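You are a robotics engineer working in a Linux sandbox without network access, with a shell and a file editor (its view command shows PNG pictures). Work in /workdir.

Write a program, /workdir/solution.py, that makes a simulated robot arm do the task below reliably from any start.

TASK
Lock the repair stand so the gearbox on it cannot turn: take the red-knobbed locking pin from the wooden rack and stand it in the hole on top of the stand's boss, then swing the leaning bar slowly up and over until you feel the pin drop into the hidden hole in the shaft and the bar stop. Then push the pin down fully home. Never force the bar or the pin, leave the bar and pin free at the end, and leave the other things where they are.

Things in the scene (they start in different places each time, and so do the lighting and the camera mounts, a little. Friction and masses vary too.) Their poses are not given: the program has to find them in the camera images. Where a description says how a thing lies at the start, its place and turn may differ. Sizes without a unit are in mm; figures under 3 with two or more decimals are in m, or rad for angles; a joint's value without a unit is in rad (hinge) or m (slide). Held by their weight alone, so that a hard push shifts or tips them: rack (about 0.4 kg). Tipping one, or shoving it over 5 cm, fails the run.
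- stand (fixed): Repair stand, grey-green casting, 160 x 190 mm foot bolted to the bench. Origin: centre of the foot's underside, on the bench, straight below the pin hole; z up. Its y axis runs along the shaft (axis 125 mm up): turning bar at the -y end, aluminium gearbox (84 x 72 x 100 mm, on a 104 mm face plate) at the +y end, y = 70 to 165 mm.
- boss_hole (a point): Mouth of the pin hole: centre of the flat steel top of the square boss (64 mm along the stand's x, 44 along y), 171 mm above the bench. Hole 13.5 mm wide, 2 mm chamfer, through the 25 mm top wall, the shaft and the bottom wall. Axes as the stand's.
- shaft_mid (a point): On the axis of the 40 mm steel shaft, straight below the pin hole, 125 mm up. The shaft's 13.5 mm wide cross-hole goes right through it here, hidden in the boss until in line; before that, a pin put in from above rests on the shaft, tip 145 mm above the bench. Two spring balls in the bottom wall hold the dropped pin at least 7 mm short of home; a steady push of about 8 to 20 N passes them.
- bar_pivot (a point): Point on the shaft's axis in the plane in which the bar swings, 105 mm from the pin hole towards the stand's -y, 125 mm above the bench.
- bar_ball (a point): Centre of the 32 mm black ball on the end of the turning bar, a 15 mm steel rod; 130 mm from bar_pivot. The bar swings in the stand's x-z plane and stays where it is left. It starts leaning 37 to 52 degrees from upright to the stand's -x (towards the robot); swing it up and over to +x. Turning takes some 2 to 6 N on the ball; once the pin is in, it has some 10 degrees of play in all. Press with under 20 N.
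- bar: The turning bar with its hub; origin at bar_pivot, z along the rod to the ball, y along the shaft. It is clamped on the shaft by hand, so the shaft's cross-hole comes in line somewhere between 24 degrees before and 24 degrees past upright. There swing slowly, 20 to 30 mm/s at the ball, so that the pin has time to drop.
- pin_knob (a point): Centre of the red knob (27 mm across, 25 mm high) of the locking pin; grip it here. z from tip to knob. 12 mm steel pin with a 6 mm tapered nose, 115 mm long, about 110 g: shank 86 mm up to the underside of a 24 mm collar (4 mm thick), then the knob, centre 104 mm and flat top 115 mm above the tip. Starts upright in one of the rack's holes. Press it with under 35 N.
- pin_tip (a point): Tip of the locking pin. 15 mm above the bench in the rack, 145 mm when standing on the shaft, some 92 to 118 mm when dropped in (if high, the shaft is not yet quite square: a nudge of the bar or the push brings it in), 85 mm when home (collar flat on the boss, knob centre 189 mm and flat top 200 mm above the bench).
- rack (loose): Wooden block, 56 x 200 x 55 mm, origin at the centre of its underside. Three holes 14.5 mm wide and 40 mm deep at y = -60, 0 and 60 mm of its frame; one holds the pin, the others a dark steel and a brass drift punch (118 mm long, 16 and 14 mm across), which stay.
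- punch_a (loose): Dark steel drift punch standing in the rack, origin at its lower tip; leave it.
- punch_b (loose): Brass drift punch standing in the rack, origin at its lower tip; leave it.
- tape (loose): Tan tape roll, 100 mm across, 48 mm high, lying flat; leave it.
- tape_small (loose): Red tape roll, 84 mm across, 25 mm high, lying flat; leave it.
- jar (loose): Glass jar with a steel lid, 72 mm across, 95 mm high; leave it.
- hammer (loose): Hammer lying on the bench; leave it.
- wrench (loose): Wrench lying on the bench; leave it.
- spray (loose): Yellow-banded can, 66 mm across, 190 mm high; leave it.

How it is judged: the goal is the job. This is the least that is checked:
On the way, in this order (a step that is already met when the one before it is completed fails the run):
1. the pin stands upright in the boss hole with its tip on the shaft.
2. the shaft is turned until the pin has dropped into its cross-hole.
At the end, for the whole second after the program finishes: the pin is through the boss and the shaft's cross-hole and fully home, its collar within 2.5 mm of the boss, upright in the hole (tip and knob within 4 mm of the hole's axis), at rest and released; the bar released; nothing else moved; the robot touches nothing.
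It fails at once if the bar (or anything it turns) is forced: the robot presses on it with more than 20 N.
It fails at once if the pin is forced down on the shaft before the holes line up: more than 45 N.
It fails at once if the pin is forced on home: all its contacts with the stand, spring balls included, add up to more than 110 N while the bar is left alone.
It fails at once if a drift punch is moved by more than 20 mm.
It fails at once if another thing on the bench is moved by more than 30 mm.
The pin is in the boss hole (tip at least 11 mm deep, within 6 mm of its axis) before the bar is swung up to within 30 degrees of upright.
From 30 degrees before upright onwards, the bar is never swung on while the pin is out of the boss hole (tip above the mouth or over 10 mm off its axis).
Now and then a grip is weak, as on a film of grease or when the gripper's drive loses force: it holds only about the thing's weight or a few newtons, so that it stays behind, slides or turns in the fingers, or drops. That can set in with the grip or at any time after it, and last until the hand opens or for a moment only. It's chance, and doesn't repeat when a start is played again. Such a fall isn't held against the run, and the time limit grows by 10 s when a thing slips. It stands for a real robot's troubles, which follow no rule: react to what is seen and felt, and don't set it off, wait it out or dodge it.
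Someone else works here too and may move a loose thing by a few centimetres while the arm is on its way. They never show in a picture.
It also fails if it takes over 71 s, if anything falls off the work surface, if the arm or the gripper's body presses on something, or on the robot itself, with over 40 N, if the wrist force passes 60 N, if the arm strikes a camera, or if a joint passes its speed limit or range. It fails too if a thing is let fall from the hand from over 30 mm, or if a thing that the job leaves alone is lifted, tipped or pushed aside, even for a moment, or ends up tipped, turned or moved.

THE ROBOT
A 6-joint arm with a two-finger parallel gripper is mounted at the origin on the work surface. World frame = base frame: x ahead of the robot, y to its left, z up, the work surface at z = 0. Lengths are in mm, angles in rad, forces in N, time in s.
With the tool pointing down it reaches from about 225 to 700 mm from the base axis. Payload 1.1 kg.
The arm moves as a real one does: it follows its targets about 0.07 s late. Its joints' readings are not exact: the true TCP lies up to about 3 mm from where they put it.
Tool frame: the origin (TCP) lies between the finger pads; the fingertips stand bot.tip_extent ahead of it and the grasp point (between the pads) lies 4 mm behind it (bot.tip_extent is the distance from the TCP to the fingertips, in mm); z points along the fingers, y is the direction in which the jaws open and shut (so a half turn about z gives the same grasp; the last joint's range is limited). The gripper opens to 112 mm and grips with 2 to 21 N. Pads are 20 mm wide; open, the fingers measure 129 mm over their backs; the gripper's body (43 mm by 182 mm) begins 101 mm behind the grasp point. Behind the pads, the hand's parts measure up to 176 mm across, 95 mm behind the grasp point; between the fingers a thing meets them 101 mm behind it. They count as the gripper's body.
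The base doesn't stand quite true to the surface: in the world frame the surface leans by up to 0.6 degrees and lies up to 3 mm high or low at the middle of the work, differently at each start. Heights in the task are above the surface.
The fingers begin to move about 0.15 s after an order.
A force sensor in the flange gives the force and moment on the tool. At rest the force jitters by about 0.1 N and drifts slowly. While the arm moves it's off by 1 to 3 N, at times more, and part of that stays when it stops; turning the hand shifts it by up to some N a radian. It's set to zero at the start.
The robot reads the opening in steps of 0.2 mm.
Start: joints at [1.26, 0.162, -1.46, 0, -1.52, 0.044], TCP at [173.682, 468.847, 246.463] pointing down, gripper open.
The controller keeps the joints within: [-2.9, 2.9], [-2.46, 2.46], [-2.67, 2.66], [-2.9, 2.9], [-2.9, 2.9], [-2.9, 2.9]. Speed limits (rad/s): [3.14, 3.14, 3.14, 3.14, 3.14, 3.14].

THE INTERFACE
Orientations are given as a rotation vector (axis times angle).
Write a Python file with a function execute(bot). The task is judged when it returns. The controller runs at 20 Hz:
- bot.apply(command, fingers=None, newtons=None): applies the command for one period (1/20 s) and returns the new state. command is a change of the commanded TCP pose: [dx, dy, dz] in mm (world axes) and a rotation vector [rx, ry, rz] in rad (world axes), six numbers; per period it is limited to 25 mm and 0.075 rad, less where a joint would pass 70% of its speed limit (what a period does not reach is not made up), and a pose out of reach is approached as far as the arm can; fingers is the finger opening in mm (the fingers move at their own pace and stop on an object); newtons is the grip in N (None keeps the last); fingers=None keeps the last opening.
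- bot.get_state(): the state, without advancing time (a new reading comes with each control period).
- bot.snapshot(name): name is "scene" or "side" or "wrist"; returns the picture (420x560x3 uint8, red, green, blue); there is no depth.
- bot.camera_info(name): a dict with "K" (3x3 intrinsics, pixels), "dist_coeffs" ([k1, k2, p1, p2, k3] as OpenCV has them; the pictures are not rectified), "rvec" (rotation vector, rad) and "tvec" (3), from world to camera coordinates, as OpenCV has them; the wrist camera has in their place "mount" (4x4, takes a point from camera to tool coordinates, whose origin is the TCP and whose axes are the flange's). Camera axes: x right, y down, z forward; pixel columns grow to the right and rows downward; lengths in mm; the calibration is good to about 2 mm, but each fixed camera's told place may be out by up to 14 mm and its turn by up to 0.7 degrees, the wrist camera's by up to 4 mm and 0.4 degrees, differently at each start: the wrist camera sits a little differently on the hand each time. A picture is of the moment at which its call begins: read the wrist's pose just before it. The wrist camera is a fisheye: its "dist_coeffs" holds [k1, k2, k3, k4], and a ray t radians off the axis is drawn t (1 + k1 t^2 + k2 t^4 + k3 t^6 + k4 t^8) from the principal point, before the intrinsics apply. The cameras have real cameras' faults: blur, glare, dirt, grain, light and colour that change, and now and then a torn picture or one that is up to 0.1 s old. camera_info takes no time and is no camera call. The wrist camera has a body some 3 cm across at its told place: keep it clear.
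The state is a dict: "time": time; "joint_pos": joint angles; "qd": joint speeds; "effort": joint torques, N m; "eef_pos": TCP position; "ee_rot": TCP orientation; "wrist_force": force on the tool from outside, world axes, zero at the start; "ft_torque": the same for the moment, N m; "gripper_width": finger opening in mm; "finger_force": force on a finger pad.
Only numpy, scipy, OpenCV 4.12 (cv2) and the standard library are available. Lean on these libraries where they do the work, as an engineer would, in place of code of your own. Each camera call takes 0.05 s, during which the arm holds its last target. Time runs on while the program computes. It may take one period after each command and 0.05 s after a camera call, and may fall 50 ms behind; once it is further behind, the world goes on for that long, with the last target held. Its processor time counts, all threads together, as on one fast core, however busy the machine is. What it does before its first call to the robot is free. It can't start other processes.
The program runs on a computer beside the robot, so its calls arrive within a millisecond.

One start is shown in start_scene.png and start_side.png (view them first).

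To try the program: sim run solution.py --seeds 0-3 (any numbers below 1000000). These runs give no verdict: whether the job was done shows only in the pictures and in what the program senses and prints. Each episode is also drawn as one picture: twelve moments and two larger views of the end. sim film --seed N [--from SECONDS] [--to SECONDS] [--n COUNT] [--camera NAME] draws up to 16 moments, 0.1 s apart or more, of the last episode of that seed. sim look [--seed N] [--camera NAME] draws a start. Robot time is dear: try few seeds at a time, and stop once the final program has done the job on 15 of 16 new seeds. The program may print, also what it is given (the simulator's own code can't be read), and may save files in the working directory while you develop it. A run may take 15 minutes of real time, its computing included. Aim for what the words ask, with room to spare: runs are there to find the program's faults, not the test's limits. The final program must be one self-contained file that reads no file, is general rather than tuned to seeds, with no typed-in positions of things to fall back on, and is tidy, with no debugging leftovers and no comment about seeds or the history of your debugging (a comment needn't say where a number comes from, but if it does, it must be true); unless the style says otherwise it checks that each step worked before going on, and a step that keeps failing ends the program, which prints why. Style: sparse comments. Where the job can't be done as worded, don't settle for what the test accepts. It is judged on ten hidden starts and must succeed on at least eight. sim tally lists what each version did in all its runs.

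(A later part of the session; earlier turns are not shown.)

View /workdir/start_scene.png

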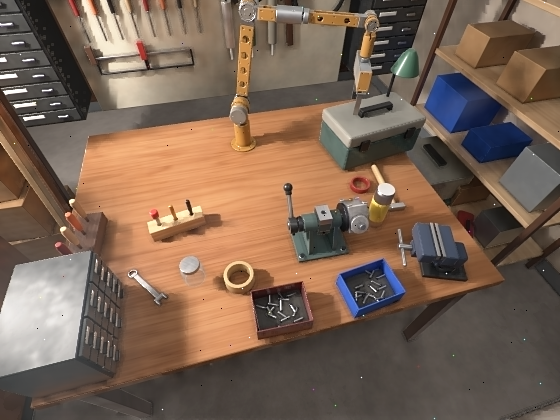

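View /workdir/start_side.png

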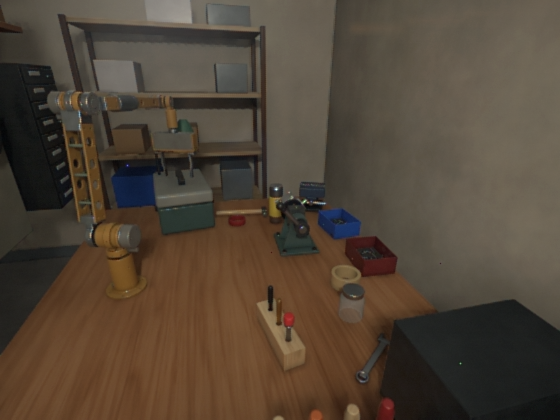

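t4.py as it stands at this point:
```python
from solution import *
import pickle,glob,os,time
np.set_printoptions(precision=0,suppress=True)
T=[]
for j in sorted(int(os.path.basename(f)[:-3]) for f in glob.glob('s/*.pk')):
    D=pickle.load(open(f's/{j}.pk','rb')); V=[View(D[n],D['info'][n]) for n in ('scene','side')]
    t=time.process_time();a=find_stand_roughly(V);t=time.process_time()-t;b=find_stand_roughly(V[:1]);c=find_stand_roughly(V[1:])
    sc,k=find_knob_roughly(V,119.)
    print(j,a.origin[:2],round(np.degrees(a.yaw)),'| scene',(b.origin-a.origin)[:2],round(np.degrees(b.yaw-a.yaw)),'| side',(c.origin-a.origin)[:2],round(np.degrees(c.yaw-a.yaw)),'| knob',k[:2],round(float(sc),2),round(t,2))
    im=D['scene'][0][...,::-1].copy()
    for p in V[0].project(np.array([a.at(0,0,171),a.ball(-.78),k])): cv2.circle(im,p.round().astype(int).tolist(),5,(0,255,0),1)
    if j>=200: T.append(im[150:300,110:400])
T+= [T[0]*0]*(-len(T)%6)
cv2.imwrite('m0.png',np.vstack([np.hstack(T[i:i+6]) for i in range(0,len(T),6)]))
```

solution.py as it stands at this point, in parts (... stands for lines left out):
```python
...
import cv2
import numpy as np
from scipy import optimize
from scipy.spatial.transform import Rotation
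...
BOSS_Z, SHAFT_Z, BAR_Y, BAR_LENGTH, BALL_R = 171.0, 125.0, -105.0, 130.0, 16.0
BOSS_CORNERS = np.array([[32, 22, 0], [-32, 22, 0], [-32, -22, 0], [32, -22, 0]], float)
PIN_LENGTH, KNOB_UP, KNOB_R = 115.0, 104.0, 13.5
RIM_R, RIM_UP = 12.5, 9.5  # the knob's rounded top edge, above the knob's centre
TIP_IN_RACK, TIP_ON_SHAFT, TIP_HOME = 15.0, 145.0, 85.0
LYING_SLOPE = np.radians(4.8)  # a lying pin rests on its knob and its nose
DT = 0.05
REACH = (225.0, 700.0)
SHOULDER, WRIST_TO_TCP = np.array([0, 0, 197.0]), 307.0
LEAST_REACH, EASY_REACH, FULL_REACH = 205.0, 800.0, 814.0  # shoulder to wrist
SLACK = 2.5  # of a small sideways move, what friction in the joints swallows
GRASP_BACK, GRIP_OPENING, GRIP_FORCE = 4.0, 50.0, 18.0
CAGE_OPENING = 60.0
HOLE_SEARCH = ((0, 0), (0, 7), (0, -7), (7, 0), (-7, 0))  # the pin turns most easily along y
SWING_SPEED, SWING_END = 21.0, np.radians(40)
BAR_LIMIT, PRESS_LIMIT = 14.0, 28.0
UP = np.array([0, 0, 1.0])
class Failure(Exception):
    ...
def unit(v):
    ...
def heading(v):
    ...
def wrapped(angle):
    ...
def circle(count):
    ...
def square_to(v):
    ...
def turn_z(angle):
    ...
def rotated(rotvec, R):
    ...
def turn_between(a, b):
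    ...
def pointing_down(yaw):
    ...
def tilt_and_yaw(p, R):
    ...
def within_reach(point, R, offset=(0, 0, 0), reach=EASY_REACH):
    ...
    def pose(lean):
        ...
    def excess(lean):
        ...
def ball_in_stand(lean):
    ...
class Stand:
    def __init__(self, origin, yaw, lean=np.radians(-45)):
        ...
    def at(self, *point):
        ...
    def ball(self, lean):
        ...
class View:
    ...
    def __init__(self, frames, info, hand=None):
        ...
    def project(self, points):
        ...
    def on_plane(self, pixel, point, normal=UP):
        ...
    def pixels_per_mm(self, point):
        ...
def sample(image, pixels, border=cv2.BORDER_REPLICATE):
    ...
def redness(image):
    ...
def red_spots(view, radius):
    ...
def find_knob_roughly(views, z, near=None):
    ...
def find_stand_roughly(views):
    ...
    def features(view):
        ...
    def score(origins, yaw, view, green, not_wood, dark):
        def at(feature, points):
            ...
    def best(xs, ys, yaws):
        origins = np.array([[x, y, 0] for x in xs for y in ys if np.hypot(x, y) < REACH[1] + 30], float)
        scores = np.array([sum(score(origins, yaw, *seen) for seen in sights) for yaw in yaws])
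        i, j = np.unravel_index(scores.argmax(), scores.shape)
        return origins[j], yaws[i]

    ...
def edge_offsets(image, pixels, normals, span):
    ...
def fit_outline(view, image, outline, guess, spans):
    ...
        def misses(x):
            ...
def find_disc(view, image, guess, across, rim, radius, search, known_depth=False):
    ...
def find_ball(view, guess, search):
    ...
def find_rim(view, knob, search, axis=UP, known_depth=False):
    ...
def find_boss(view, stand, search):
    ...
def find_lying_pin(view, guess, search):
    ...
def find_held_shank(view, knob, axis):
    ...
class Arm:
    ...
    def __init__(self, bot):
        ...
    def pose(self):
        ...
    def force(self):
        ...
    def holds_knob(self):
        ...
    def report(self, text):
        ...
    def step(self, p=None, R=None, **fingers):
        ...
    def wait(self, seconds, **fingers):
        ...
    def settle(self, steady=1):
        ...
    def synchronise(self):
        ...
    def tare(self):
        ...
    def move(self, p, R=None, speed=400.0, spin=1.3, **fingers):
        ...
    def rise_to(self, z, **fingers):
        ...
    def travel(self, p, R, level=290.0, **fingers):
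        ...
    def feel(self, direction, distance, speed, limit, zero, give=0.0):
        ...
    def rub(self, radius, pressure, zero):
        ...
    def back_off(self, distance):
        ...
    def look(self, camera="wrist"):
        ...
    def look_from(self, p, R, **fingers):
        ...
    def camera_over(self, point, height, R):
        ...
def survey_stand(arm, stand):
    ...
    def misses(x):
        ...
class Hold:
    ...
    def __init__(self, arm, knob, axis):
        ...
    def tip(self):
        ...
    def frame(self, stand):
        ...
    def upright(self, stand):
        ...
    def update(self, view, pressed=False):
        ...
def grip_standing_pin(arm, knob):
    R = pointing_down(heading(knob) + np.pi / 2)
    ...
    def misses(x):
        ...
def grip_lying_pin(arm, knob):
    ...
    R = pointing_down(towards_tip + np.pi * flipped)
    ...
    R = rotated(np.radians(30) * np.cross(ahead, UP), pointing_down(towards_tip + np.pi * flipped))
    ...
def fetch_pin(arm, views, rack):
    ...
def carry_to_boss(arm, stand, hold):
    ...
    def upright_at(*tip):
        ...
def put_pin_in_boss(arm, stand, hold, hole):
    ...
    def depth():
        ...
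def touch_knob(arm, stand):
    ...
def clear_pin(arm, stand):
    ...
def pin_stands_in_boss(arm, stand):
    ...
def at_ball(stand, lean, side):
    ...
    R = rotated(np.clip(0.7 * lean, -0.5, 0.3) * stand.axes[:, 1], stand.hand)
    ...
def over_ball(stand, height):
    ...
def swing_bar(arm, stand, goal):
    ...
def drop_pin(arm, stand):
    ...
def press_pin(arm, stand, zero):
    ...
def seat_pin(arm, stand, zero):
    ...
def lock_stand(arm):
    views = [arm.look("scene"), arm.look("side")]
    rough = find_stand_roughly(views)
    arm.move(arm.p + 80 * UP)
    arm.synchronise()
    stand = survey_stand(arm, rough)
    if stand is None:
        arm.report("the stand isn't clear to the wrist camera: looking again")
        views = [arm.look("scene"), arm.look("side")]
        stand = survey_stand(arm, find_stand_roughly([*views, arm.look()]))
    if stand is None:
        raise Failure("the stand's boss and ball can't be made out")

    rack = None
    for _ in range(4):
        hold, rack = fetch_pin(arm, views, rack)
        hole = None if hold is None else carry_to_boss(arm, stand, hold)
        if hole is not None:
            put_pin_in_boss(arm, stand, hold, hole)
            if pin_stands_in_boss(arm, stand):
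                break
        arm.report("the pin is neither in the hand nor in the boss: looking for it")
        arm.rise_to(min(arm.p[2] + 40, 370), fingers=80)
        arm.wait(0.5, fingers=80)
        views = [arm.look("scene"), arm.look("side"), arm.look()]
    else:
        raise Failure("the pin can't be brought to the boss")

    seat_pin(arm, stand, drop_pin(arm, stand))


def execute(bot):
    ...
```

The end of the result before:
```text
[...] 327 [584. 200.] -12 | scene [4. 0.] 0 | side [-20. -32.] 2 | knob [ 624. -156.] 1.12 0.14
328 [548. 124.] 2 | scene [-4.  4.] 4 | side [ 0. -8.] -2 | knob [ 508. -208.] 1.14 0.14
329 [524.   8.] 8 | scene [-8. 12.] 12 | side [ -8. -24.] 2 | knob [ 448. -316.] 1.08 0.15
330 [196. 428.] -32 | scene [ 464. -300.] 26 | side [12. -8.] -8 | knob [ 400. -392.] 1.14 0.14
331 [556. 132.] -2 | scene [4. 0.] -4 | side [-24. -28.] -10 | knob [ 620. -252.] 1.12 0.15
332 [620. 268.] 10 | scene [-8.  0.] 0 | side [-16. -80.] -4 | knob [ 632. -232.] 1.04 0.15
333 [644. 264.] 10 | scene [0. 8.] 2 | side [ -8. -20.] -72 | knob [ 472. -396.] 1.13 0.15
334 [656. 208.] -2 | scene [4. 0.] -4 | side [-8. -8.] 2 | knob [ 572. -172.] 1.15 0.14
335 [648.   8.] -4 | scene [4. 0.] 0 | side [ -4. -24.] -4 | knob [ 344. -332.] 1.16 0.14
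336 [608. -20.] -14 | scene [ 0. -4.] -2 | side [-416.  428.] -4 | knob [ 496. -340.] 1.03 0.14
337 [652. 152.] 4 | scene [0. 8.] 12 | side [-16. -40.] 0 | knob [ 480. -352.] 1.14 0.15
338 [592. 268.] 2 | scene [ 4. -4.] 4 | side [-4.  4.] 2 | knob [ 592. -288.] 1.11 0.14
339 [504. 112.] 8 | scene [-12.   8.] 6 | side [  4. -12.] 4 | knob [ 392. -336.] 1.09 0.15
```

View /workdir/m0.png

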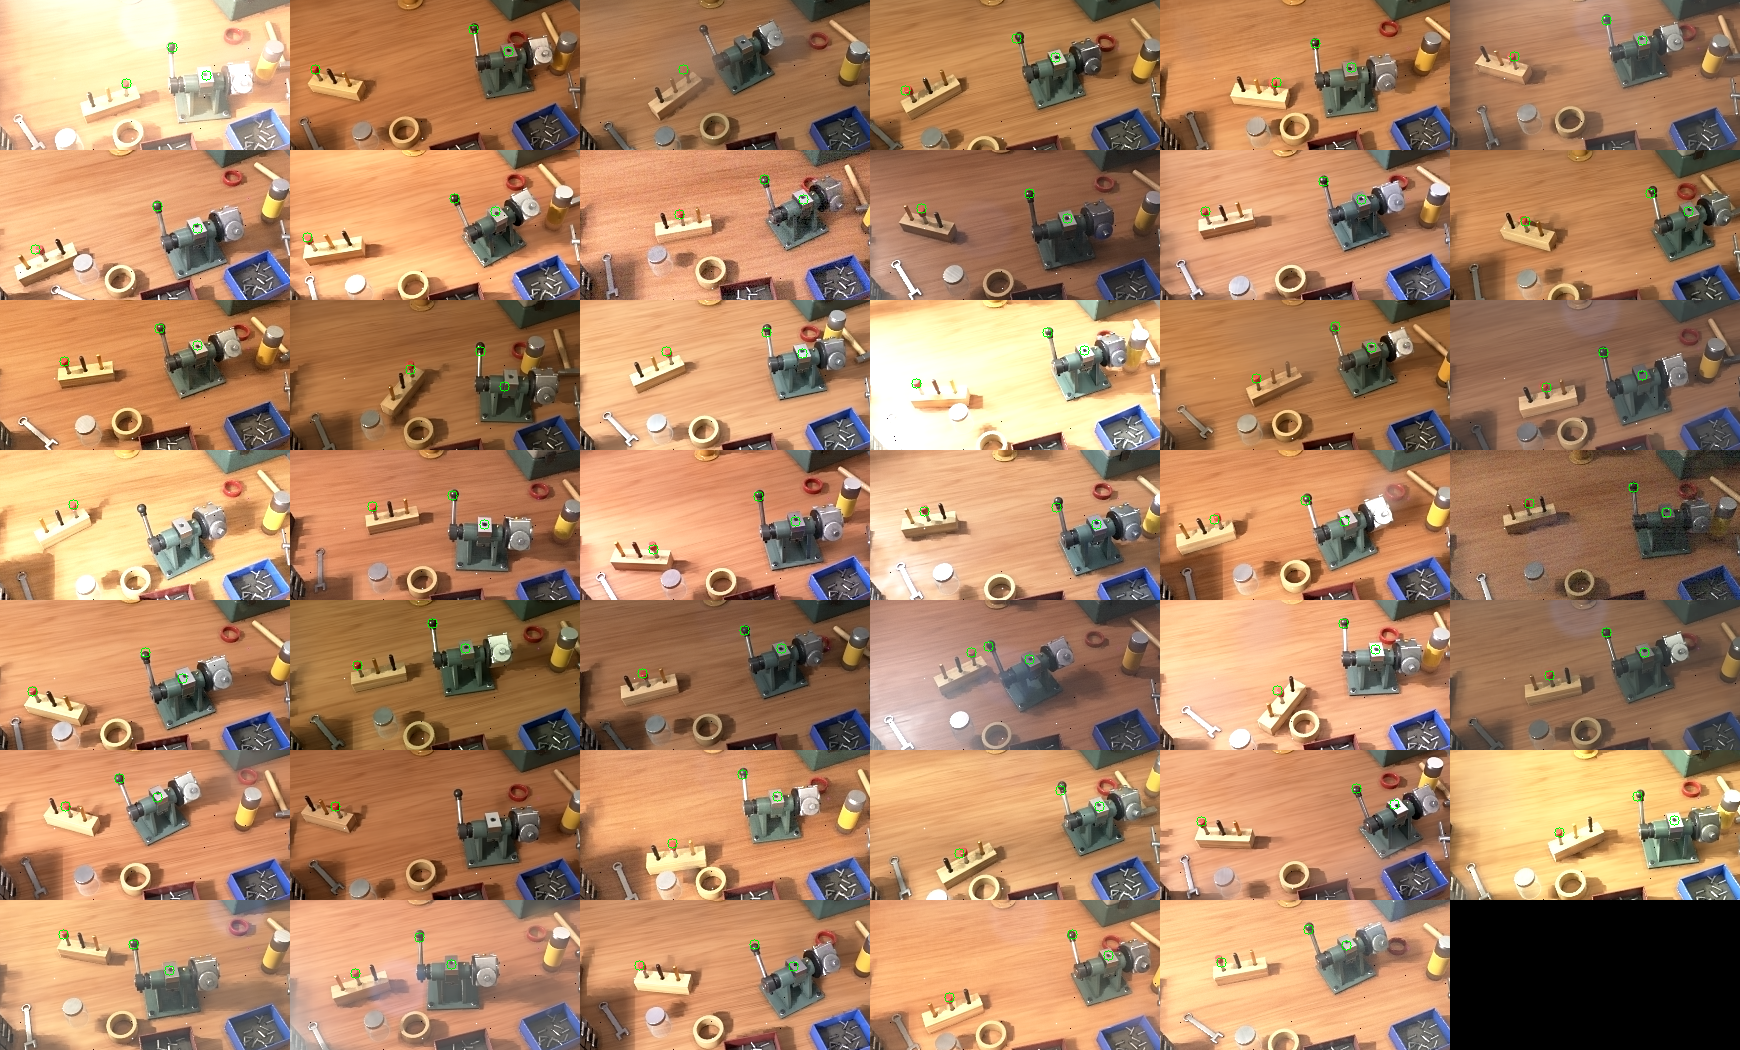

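```bash
cd /workdir; python3 - <<'E'
s=open('solution.py').read()
def rep(a,b,n=1):
    global s
    assert s.count(a)==n,(s.count(a),a)
    s=s.replace(a,b)
rep('''        i, j = np.unravel_index(scores.argmax(), scores.shape)
''','''        scores[np.abs(yaws[:, None] - heading(origins.T)) > np.radians(65)] = -9  # the bar leans to the robot
        i, j = np.unravel_index(scores.argmax(), scores.shape)
''')
rep("rough = find_stand_roughly(views)","rough = find_stand_roughly(views[:1])")
open('solution.py','w').write(s)
E
cat > t4.py <<'E'
src=open('solution.py').read().replace("        return origins[j], yaws[i]","        M.append(scores.max()-scores[:,np.linalg.norm(origins-origins[j],axis=1)>150].max(initial=-9))\n        return origins[j], yaws[i]")
exec(src)
import pickle,glob,os
np.set_printoptions(precision=0,suppress=True)
T=[];m1=[];m2=[];bad=[]
for j in sorted(int(os.path.basename(f)[:-3]) for f in glob.glob('s/*.pk')):
    D=pickle.load(open(f's/{j}.pk','rb')); V=[View(D[n],D['info'][n]) for n in ('scene','side')]
    M=[];a=find_stand_roughly(V[:1]);b=find_stand_roughly(V);m1.append(M[0]);m2.append(M[2])
    if np.linalg.norm(a.origin-b.origin)>30: bad.append((j,a.origin,b.origin))
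    im=D['scene'][0][...,::-1].copy()
    for p in V[0].project(np.array([a.at(0,0,171),a.ball(-.78)])): cv2.circle(im,p.round().astype(int).tolist(),5,(0,255,0),1)
    T.append(im[150:290,240:400])
print(np.sort(m1)[:6]*100,np.sort(m2)[:6]*100,bad)
T+= [T[0]*0]*(-len(T)%10)
cv2.imwrite('m0.png',np.vstack([np.hstack(T[i:i+10]) for i in range(0,len(T),10)]))
E
python3 t4.py; sim run solution.py --seeds 203 | grep -v -E 'printed|drawn'
```

View /workdir/m0.png

```text
[15. 20. 25. 26. 28. 33.] [11. 33. 35. 38. 43. 45.] [(312, array([656., 200.,   0.]), array([684., 168.,   0.]))]
seed 203: ran (47.15 s, 0.05 s of it while the program computed)
  peaks (forces smoothed over 0.04 s; joint_speed as a share of its limit): {'wrist_N': 22.07, 'joint_speed': 0.49}
      7.0 s  stand at x = 673, y = 130, turned -9.7 deg, bar at -41.8 deg
     23.1 s  pin tip 26.9 mm into the boss
     26.1 s  pin standing, its tip 148.5 mm above the bench
     36.9 s  bar stopped at 23.3 deg, pushed with up to 7.3 N
     40.1 s  pin tip 95.5 mm above the bench
     45.9 s  collar 0.1 mm above the boss
     45.9 s  done: the stand is locked
1 run
```

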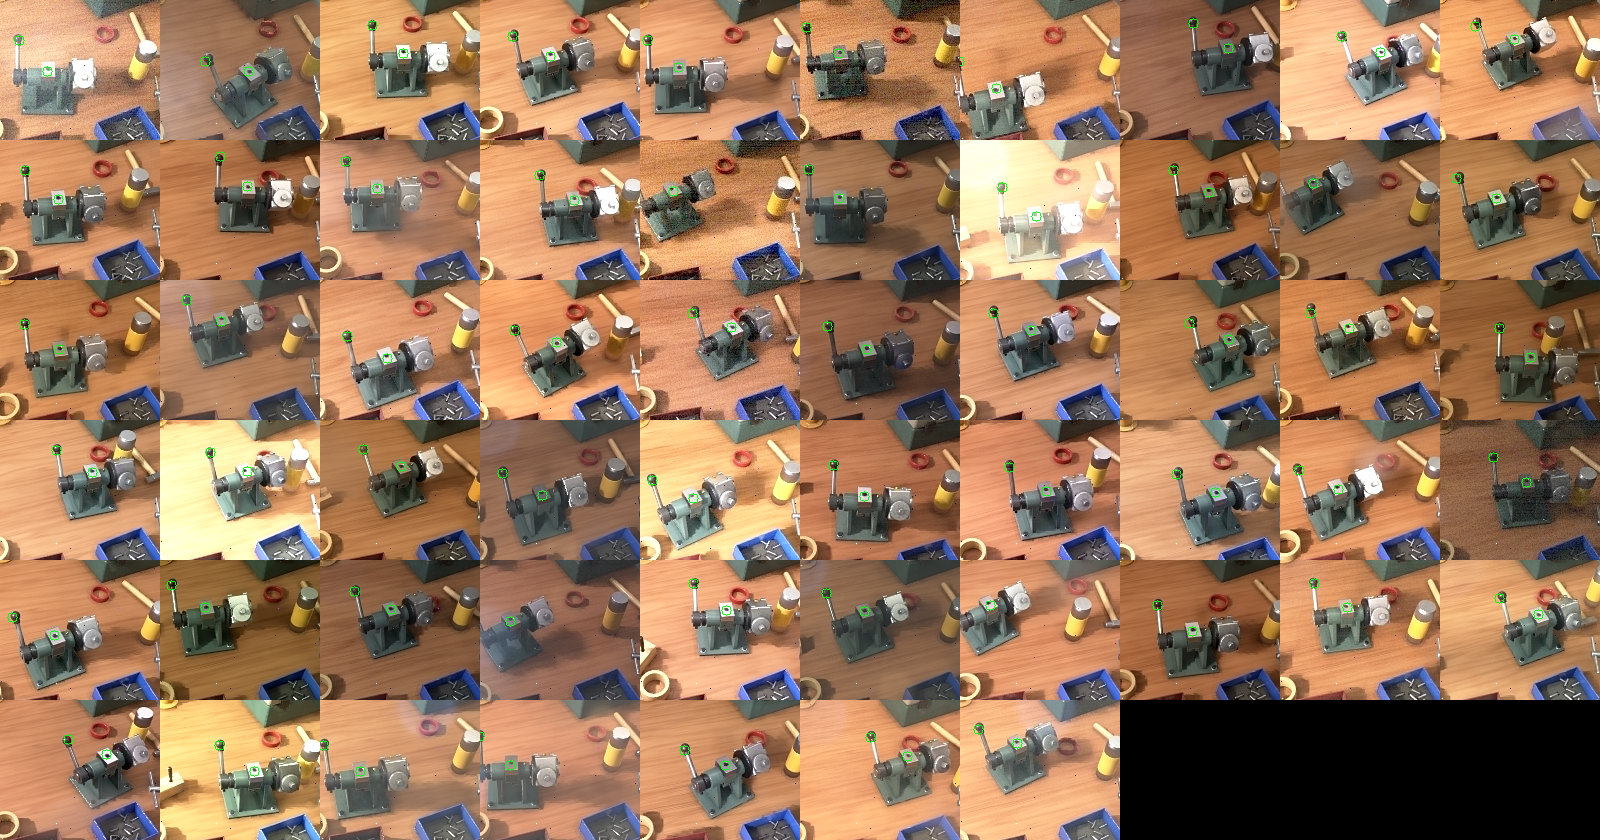

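```bash
cd /workdir; sim run solution.py --seeds 400-407 | grep -v -E 'printed'; sim run solution.py --seeds 408-415 | grep -v -E 'printed'
```

```text
seed 400: ran (52.45 s, 0.05 s of it while the program computed)
  peaks (forces smoothed over 0.04 s; joint_speed as a share of its limit): {'wrist_N': 22.13, 'joint_speed': 0.43}
      6.4 s  stand at x = 632, y = 48, turned -4.6 deg, bar at -41.3 deg
     14.4 s  the pin is neither in the hand nor in the boss: looking for it
     31.6 s  pin tip 25.4 mm into the boss
     34.9 s  pin standing, its tip 145.2 mm above the bench
     42.0 s  bar stopped at -10.3 deg, pushed with up to 7.6 N
     45.8 s  pin tip 95.4 mm above the bench
     51.1 s  collar 0.0 mm above the boss
     51.1 s  done: the stand is locked
seed 401: ran (46.85 s, 0.1 s of it while the program computed)
  peaks (forces smoothed over 0.04 s; joint_speed as a share of its limit): {'wrist_N': 22.69, 'joint_speed': 0.42}
      7.0 s  stand at x = 507, y = -5, turned 11.9 deg, bar at -48.3 deg
     23.9 s  pin tip 26.2 mm into the boss
     26.9 s  pin standing, its tip 143.3 mm above the bench
     36.7 s  bar stopped at 11.0 deg, pushed with up to 7.8 N
     40.5 s  pin tip 96.0 mm above the bench
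     45.5 s  collar 0.0 mm above the boss
     45.5 s  done: the stand is locked
seed 402: ran (44.7 s, 0.05 s of it while the program computed)
  peaks (forces smoothed over 0.04 s; joint_speed as a share of its limit): {'wrist_N': 22.71, 'joint_speed': 0.49}
      7.0 s  stand at x = 690, y = 98, turned -7.2 deg, bar at -47.6 deg
     24.4 s  pin tip 26.0 mm into the boss
     27.5 s  pin standing, its tip 147.2 mm above the bench
     34.0 s  bar stopped at -15.8 deg, pushed with up to 7.3 N
     37.9 s  pin tip 95.2 mm above the bench
     43.4 s  collar -0.1 mm above the boss
     43.4 s  done: the stand is locked
seed 403: ran (43.25 s)
  peaks (forces smoothed over 0.04 s; joint_speed as a share of its limit): {'wrist_N': 22.27, 'joint_speed': 0.41}
      6.5 s  stand at x = 634, y = 167, turned 13.2 deg, bar at -45.5 deg
     21.6 s  pin tip 26.4 mm into the boss
     24.6 s  pin standing, its tip 144.0 mm above the bench
     32.6 s  bar stopped at -2.4 deg, pushed with up to 6.9 N
     36.4 s  pin tip 95.5 mm above the bench
     42.0 s  collar -0.1 mm above the boss
     42.0 s  done: the stand is locked
seed 404: ran (43.75 s, 0.1 s of it while the program computed)
  peaks (forces smoothed over 0.04 s; joint_speed as a share of its limit): {'wrist_N': 21.8, 'joint_speed': 0.42}
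      6.1 s  stand at x = 565, y = 148, turned 1.6 deg, bar at -42.4 deg
     22.6 s  pin tip 24.9 mm into the boss
     25.6 s  pin standing, its tip 143.7 mm above the bench
     33.5 s  bar stopped at 0.3 deg, pushed with up to 8.4 N
     37.4 s  pin tip 95.3 mm above the bench
     42.5 s  collar -0.2 mm above the boss
     42.5 s  done: the stand is locked
seed 405: ran (50.05 s, 0.05 s of it while the program computed)
  peaks (forces smoothed over 0.04 s; joint_speed as a share of its limit): {'wrist_N': 22.77, 'joint_speed': 0.42}
      6.6 s  stand at x = 570, y = 177, turned 12.3 deg, bar at -45.2 deg
     23.4 s  pin tip -0.2 mm into the boss
     27.2 s  pin tip 25.9 mm into the boss
     30.6 s  pin standing, its tip 144.2 mm above the bench
     39.6 s  bar stopped at 5.4 deg, pushed with up to 6.7 N
     43.5 s  pin tip 94.7 mm above the bench
     48.8 s  collar -0.1 mm above the boss
     48.8 s  done: the stand is locked
seed 406: ran (47.6 s, 0.1 s of it while the program computed)
  peaks (forces smoothed over 0.04 s; joint_speed as a share of its limit): {'wrist_N': 22.25, 'joint_speed': 0.43}
      6.7 s  stand at x = 548, y = 97, turned -0.4 deg, bar at -51.1 deg
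     23.4 s  pin tip 27.4 mm into the boss
     26.6 s  pin standing, its tip 146.7 mm above the bench
     37.2 s  bar stopped at 16.6 deg, pushed with up to 6.5 N
     41.1 s  pin tip 95.8 mm above the bench
     46.3 s  collar -0.1 mm above the boss
     46.3 s  done: the stand is locked
seed 407: ran (45.2 s, 0.1 s of it while the program computed)
  peaks (forces smoothed over 0.04 s; joint_speed as a share of its limit): {'wrist_N': 22.49, 'joint_speed': 0.45}
      7.0 s  stand at x = 653, y = 125, turned -0.3 deg, bar at -38.6 deg
     23.6 s  pin tip 25.0 mm into the boss
     27.1 s  pin standing, its tip 143.6 mm above the bench
     34.5 s  bar stopped at -4.4 deg, pushed with up to 6.8 N
     38.4 s  pin tip 95.2 mm above the bench
     43.9 s  collar 0.0 mm above the boss
     43.9 s  done: the stand is locked
seed 400 drawn, picture: /workdir/pics/film_142_400.png
seed 401 drawn, picture: /workdir/pics/film_142_401.png
seed 402 drawn, picture: /workdir/pics/film_142_402.png
seed 403 drawn, picture: /workdir/pics/film_142_403.png
seed 404 drawn, picture: /workdir/pics/film_142_404.png
seed 405 drawn, picture: /workdir/pics/film_142_405.png
seed 406 drawn, picture: /workdir/pics/film_142_406.png
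seed 407 drawn, picture: /workdir/pics/film_142_407.png
8 run
seed 408: ran (48.5 s, 0.05 s of it while the program computed)
  peaks (forces smoothed over 0.04 s; joint_speed as a share of its limit): {'wrist_N': 22.45, 'joint_speed': 0.48}
      7.2 s  stand at x = 675, y = -19, turned -17.1 deg, bar at -43.0 deg
     24.2 s  pin tip 26.2 mm into the boss
     27.6 s  pin standing, its tip 142.3 mm above the bench
     37.5 s  bar stopped at 15.8 deg, pushed with up to 6.8 N
     41.4 s  pin tip 96.0 mm above the bench
     47.2 s  collar 0.0 mm above the boss
     47.2 s  done: the stand is locked
seed 409: ran (43.35 s, 0.1 s of it while the program computed)
  peaks (forces smoothed over 0.04 s; joint_speed as a share of its limit): {'wrist_N': 21.45, 'joint_speed': 0.44}
      6.7 s  stand at x = 677, y = 83, turned 12.4 deg, bar at -38.6 deg
     23.4 s  pin tip 27.2 mm into the boss
     26.4 s  pin standing, its tip 144.9 mm above the bench
     32.8 s  bar stopped at -14.6 deg, pushed with up to 6.4 N
     36.6 s  pin tip 95.6 mm above the bench
     42.0 s  collar -0.1 mm above the boss
     42.0 s  done: the stand is locked
seed 410: ran (48.05 s, 0.1 s of it while the program computed)
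  peaks (forces smoothed over 0.04 s; joint_speed as a share of its limit): {'wrist_N': 22.03, 'joint_speed': 0.43}
      6.4 s  stand at x = 531, y = 188, turned -2.2 deg, bar at -42.5 deg
     25.1 s  pin tip 25.6 mm into the boss
     28.4 s  pin standing, its tip 145.8 mm above the bench
     37.8 s  bar stopped at 16.5 deg, pushed with up to 6.5 N
     41.7 s  pin tip 95.3 mm above the bench
     46.8 s  collar 0.1 mm above the boss
     46.8 s  done: the stand is locked
seed 411: ran (45.45 s, 0.1 s of it while the program computed)
  peaks (forces smoothed over 0.04 s; joint_speed as a share of its limit): {'wrist_N': 22.04, 'joint_speed': 0.43}
      6.2 s  stand at x = 506, y = 267, turned 7.8 deg, bar at -48.2 deg
     23.6 s  pin tip 25.4 mm into the boss
     26.9 s  pin standing, its tip 142.8 mm above the bench
     35.2 s  bar stopped at 2.6 deg, pushed with up to 8.6 N
     39.1 s  pin tip 94.5 mm above the bench
     44.1 s  collar -0.0 mm above the boss
     44.1 s  done: the stand is locked
seed 412: ran (48.86 s, 0.11 s of it while the program computed)
  peaks (forces smoothed over 0.04 s; joint_speed as a share of its limit): {'wrist_N': 21.39, 'joint_speed': 0.42}
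      6.5 s  stand at x = 635, y = 7, turned -14.4 deg, bar at -44.7 deg
     24.1 s  pin tip 24.6 mm into the boss
     27.4 s  pin standing, its tip 142.5 mm above the bench
     38.9 s  bar stopped at 28.5 deg, pushed with up to 6.9 N
     42.2 s  pin tip 96.1 mm above the bench
     47.6 s  collar 0.0 mm above the boss
     47.6 s  done: the stand is locked
seed 413: ran (48.3 s, 0.05 s of it while the program computed)
  peaks (forces smoothed over 0.04 s; joint_speed as a share of its limit): {'wrist_N': 21.81, 'joint_speed': 0.42}
      7.2 s  stand at x = 637, y = 24, turned -14.8 deg, bar at -52.3 deg
     19.8 s  the pin has slid 8 mm in the fingers
     24.4 s  pin tip 25.1 mm into the boss
     27.6 s  pin standing, its tip 147.1 mm above the bench
     38.1 s  bar stopped at 19.5 deg, pushed with up to 6.6 N
     41.8 s  pin tip 95.0 mm above the bench
     47.0 s  collar 0.0 mm above the boss
     47.0 s  done: the stand is locked
seed 414: ran (48.35 s, 0.05 s of it while the program computed)
  peaks (forces smoothed over 0.04 s; joint_speed as a share of its limit): {'wrist_N': 21.46, 'joint_speed': 0.42}
      6.7 s  stand at x = 525, y = 118, turned -0.2 deg, bar at -42.7 deg
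     24.1 s  pin tip 24.7 mm into the boss
     27.2 s  pin standing, its tip 145.0 mm above the bench
     38.0 s  bar stopped at 28.6 deg, pushed with up to 8.6 N
     42.0 s  pin tip 95.5 mm above the bench
     47.0 s  collar 0.1 mm above the boss
     47.0 s  done: the stand is locked
seed 415: ran (46.8 s, 0.05 s of it while the program computed)
  peaks (forces smoothed over 0.04 s; joint_speed as a share of its limit): {'wrist_N': 22.33, 'joint_speed': 0.41}
      6.5 s  stand at x = 641, y = 75, turned 1.4 deg, bar at -49.7 deg
     22.5 s  pin tip 25.7 mm into the boss
     25.4 s  pin standing, its tip 146.3 mm above the bench
     36.3 s  bar stopped at 21.9 deg, pushed with up to 6.1 N
     40.2 s  pin tip 95.6 mm above the bench
     45.5 s  collar -0.2 mm above the boss
     45.5 s  done: the stand is locked
seed 408 drawn, picture: /workdir/pics/film_150_408.png
seed 409 drawn, picture: /workdir/pics/film_150_409.png
seed 410 drawn, picture: /workdir/pics/film_150_410.png
seed 411 drawn, picture: /workdir/pics/film_150_411.png
seed 412 drawn, picture: /workdir/pics/film_150_412.png
seed 413 drawn, picture: /workdir/pics/film_150_413.png
seed 414 drawn, picture: /workdir/pics/film_150_414.png
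seed 415 drawn, picture: /workdir/pics/film_150_415.png
8 run
```

```bash
cd /workdir && sim tally | tail -40; ls -t pics | head -20; wc -l solution.py; python3 -m py_compile solution.py && echo ok
```

View /workdir/pics/film_142_400.png

```text
versions 1-9: 86 runs
version 10, p6.py: 6 runs, on seeds 14-15,18-21; peak wrist force 22 N, highest fall 222 mm, largest shift of a thing to be left alone 1 mm
version 11, p6.py: 4 runs, on seeds 18-19,22-23; peak wrist force 22 N, highest fall 222 mm, largest shift of a thing to be left alone 0 mm
version 12, p7.py: 2 runs, on seeds 24-25; peak wrist force 23 N, highest fall 4 mm, largest shift of a thing to be left alone 0 mm
version 13, p6.py: 2 runs, on seeds 19,23; peak wrist force 22 N, highest fall 222 mm, largest shift of a thing to be left alone 9 mm
version 14, p5.py: 8 runs, on seeds 100-107; peak wrist force 23 N, highest fall 6 mm, largest shift of a thing to be left alone 1 mm
version 15, p7.py: 2 runs, on seeds 26-27; peak wrist force 23 N, highest fall 3 mm, largest shift of a thing to be left alone 0 mm
version 16, p7.py: 3 runs, on seeds 27-29; peak wrist force 22 N, highest fall 6 mm, largest shift of a thing to be left alone 0 mm
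version 17, p8.py: 2 runs, on seeds 30-31; peak wrist force 22 N, highest fall 4 mm, largest shift of a thing to be left alone 2 mm
version 18, p8.py: 6 runs, on seeds 30-35; peak wrist force 7 N, highest fall 0 mm, largest shift of a thing to be left alone 2 mm
version 19, p8.py: 4 runs, on seeds 31-33,35; peak wrist force 6 N, highest fall 0 mm, largest shift of a thing to be left alone 2 mm
version 20, solution.py: 8 runs, on seeds 200-207; peak wrist force 23 N, highest fall 5 mm, largest shift of a thing to be left alone 2 mm
version 21, solution.py as it stands: 17 runs, on seeds 203,400-415; peak wrist force 23 N, highest fall 6 mm, largest shift of a thing to be left alone 2 mm
film_150_415.png
film_150_414.png
film_150_413.png
film_150_412.png
film_150_411.png
film_150_410.png
film_150_409.png
film_150_408.png
film_142_407.png
film_142_406.png
film_142_405.png
film_142_404.png
film_142_403.png
film_142_402.png
film_142_401.png
film_142_400.png
film_134_203.png
look_8.png
look_7.png
film_92_207.png
884 solution.py
ok
```

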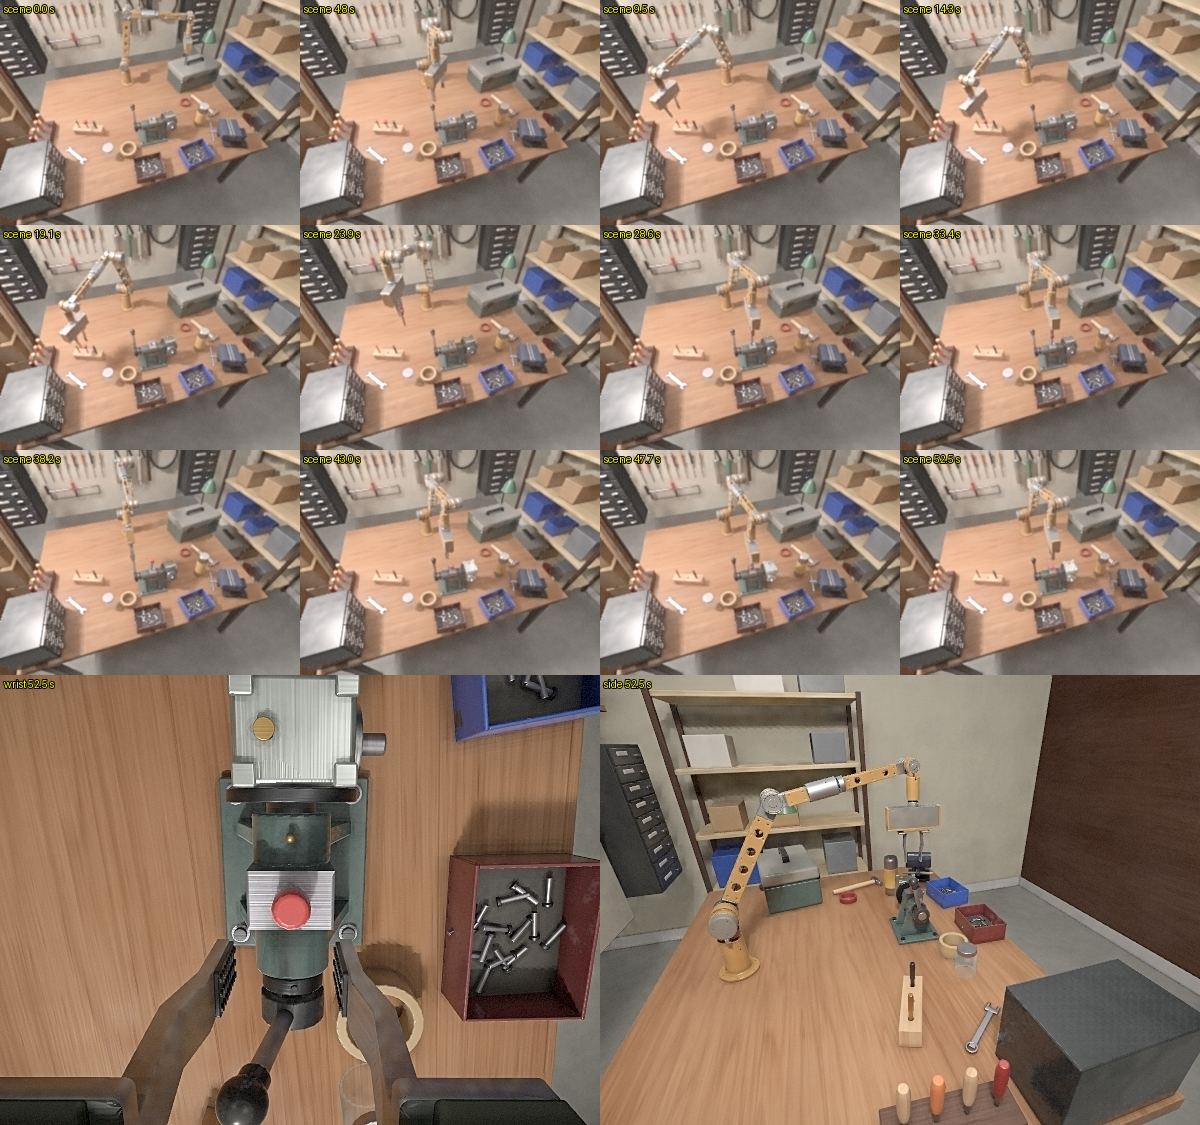

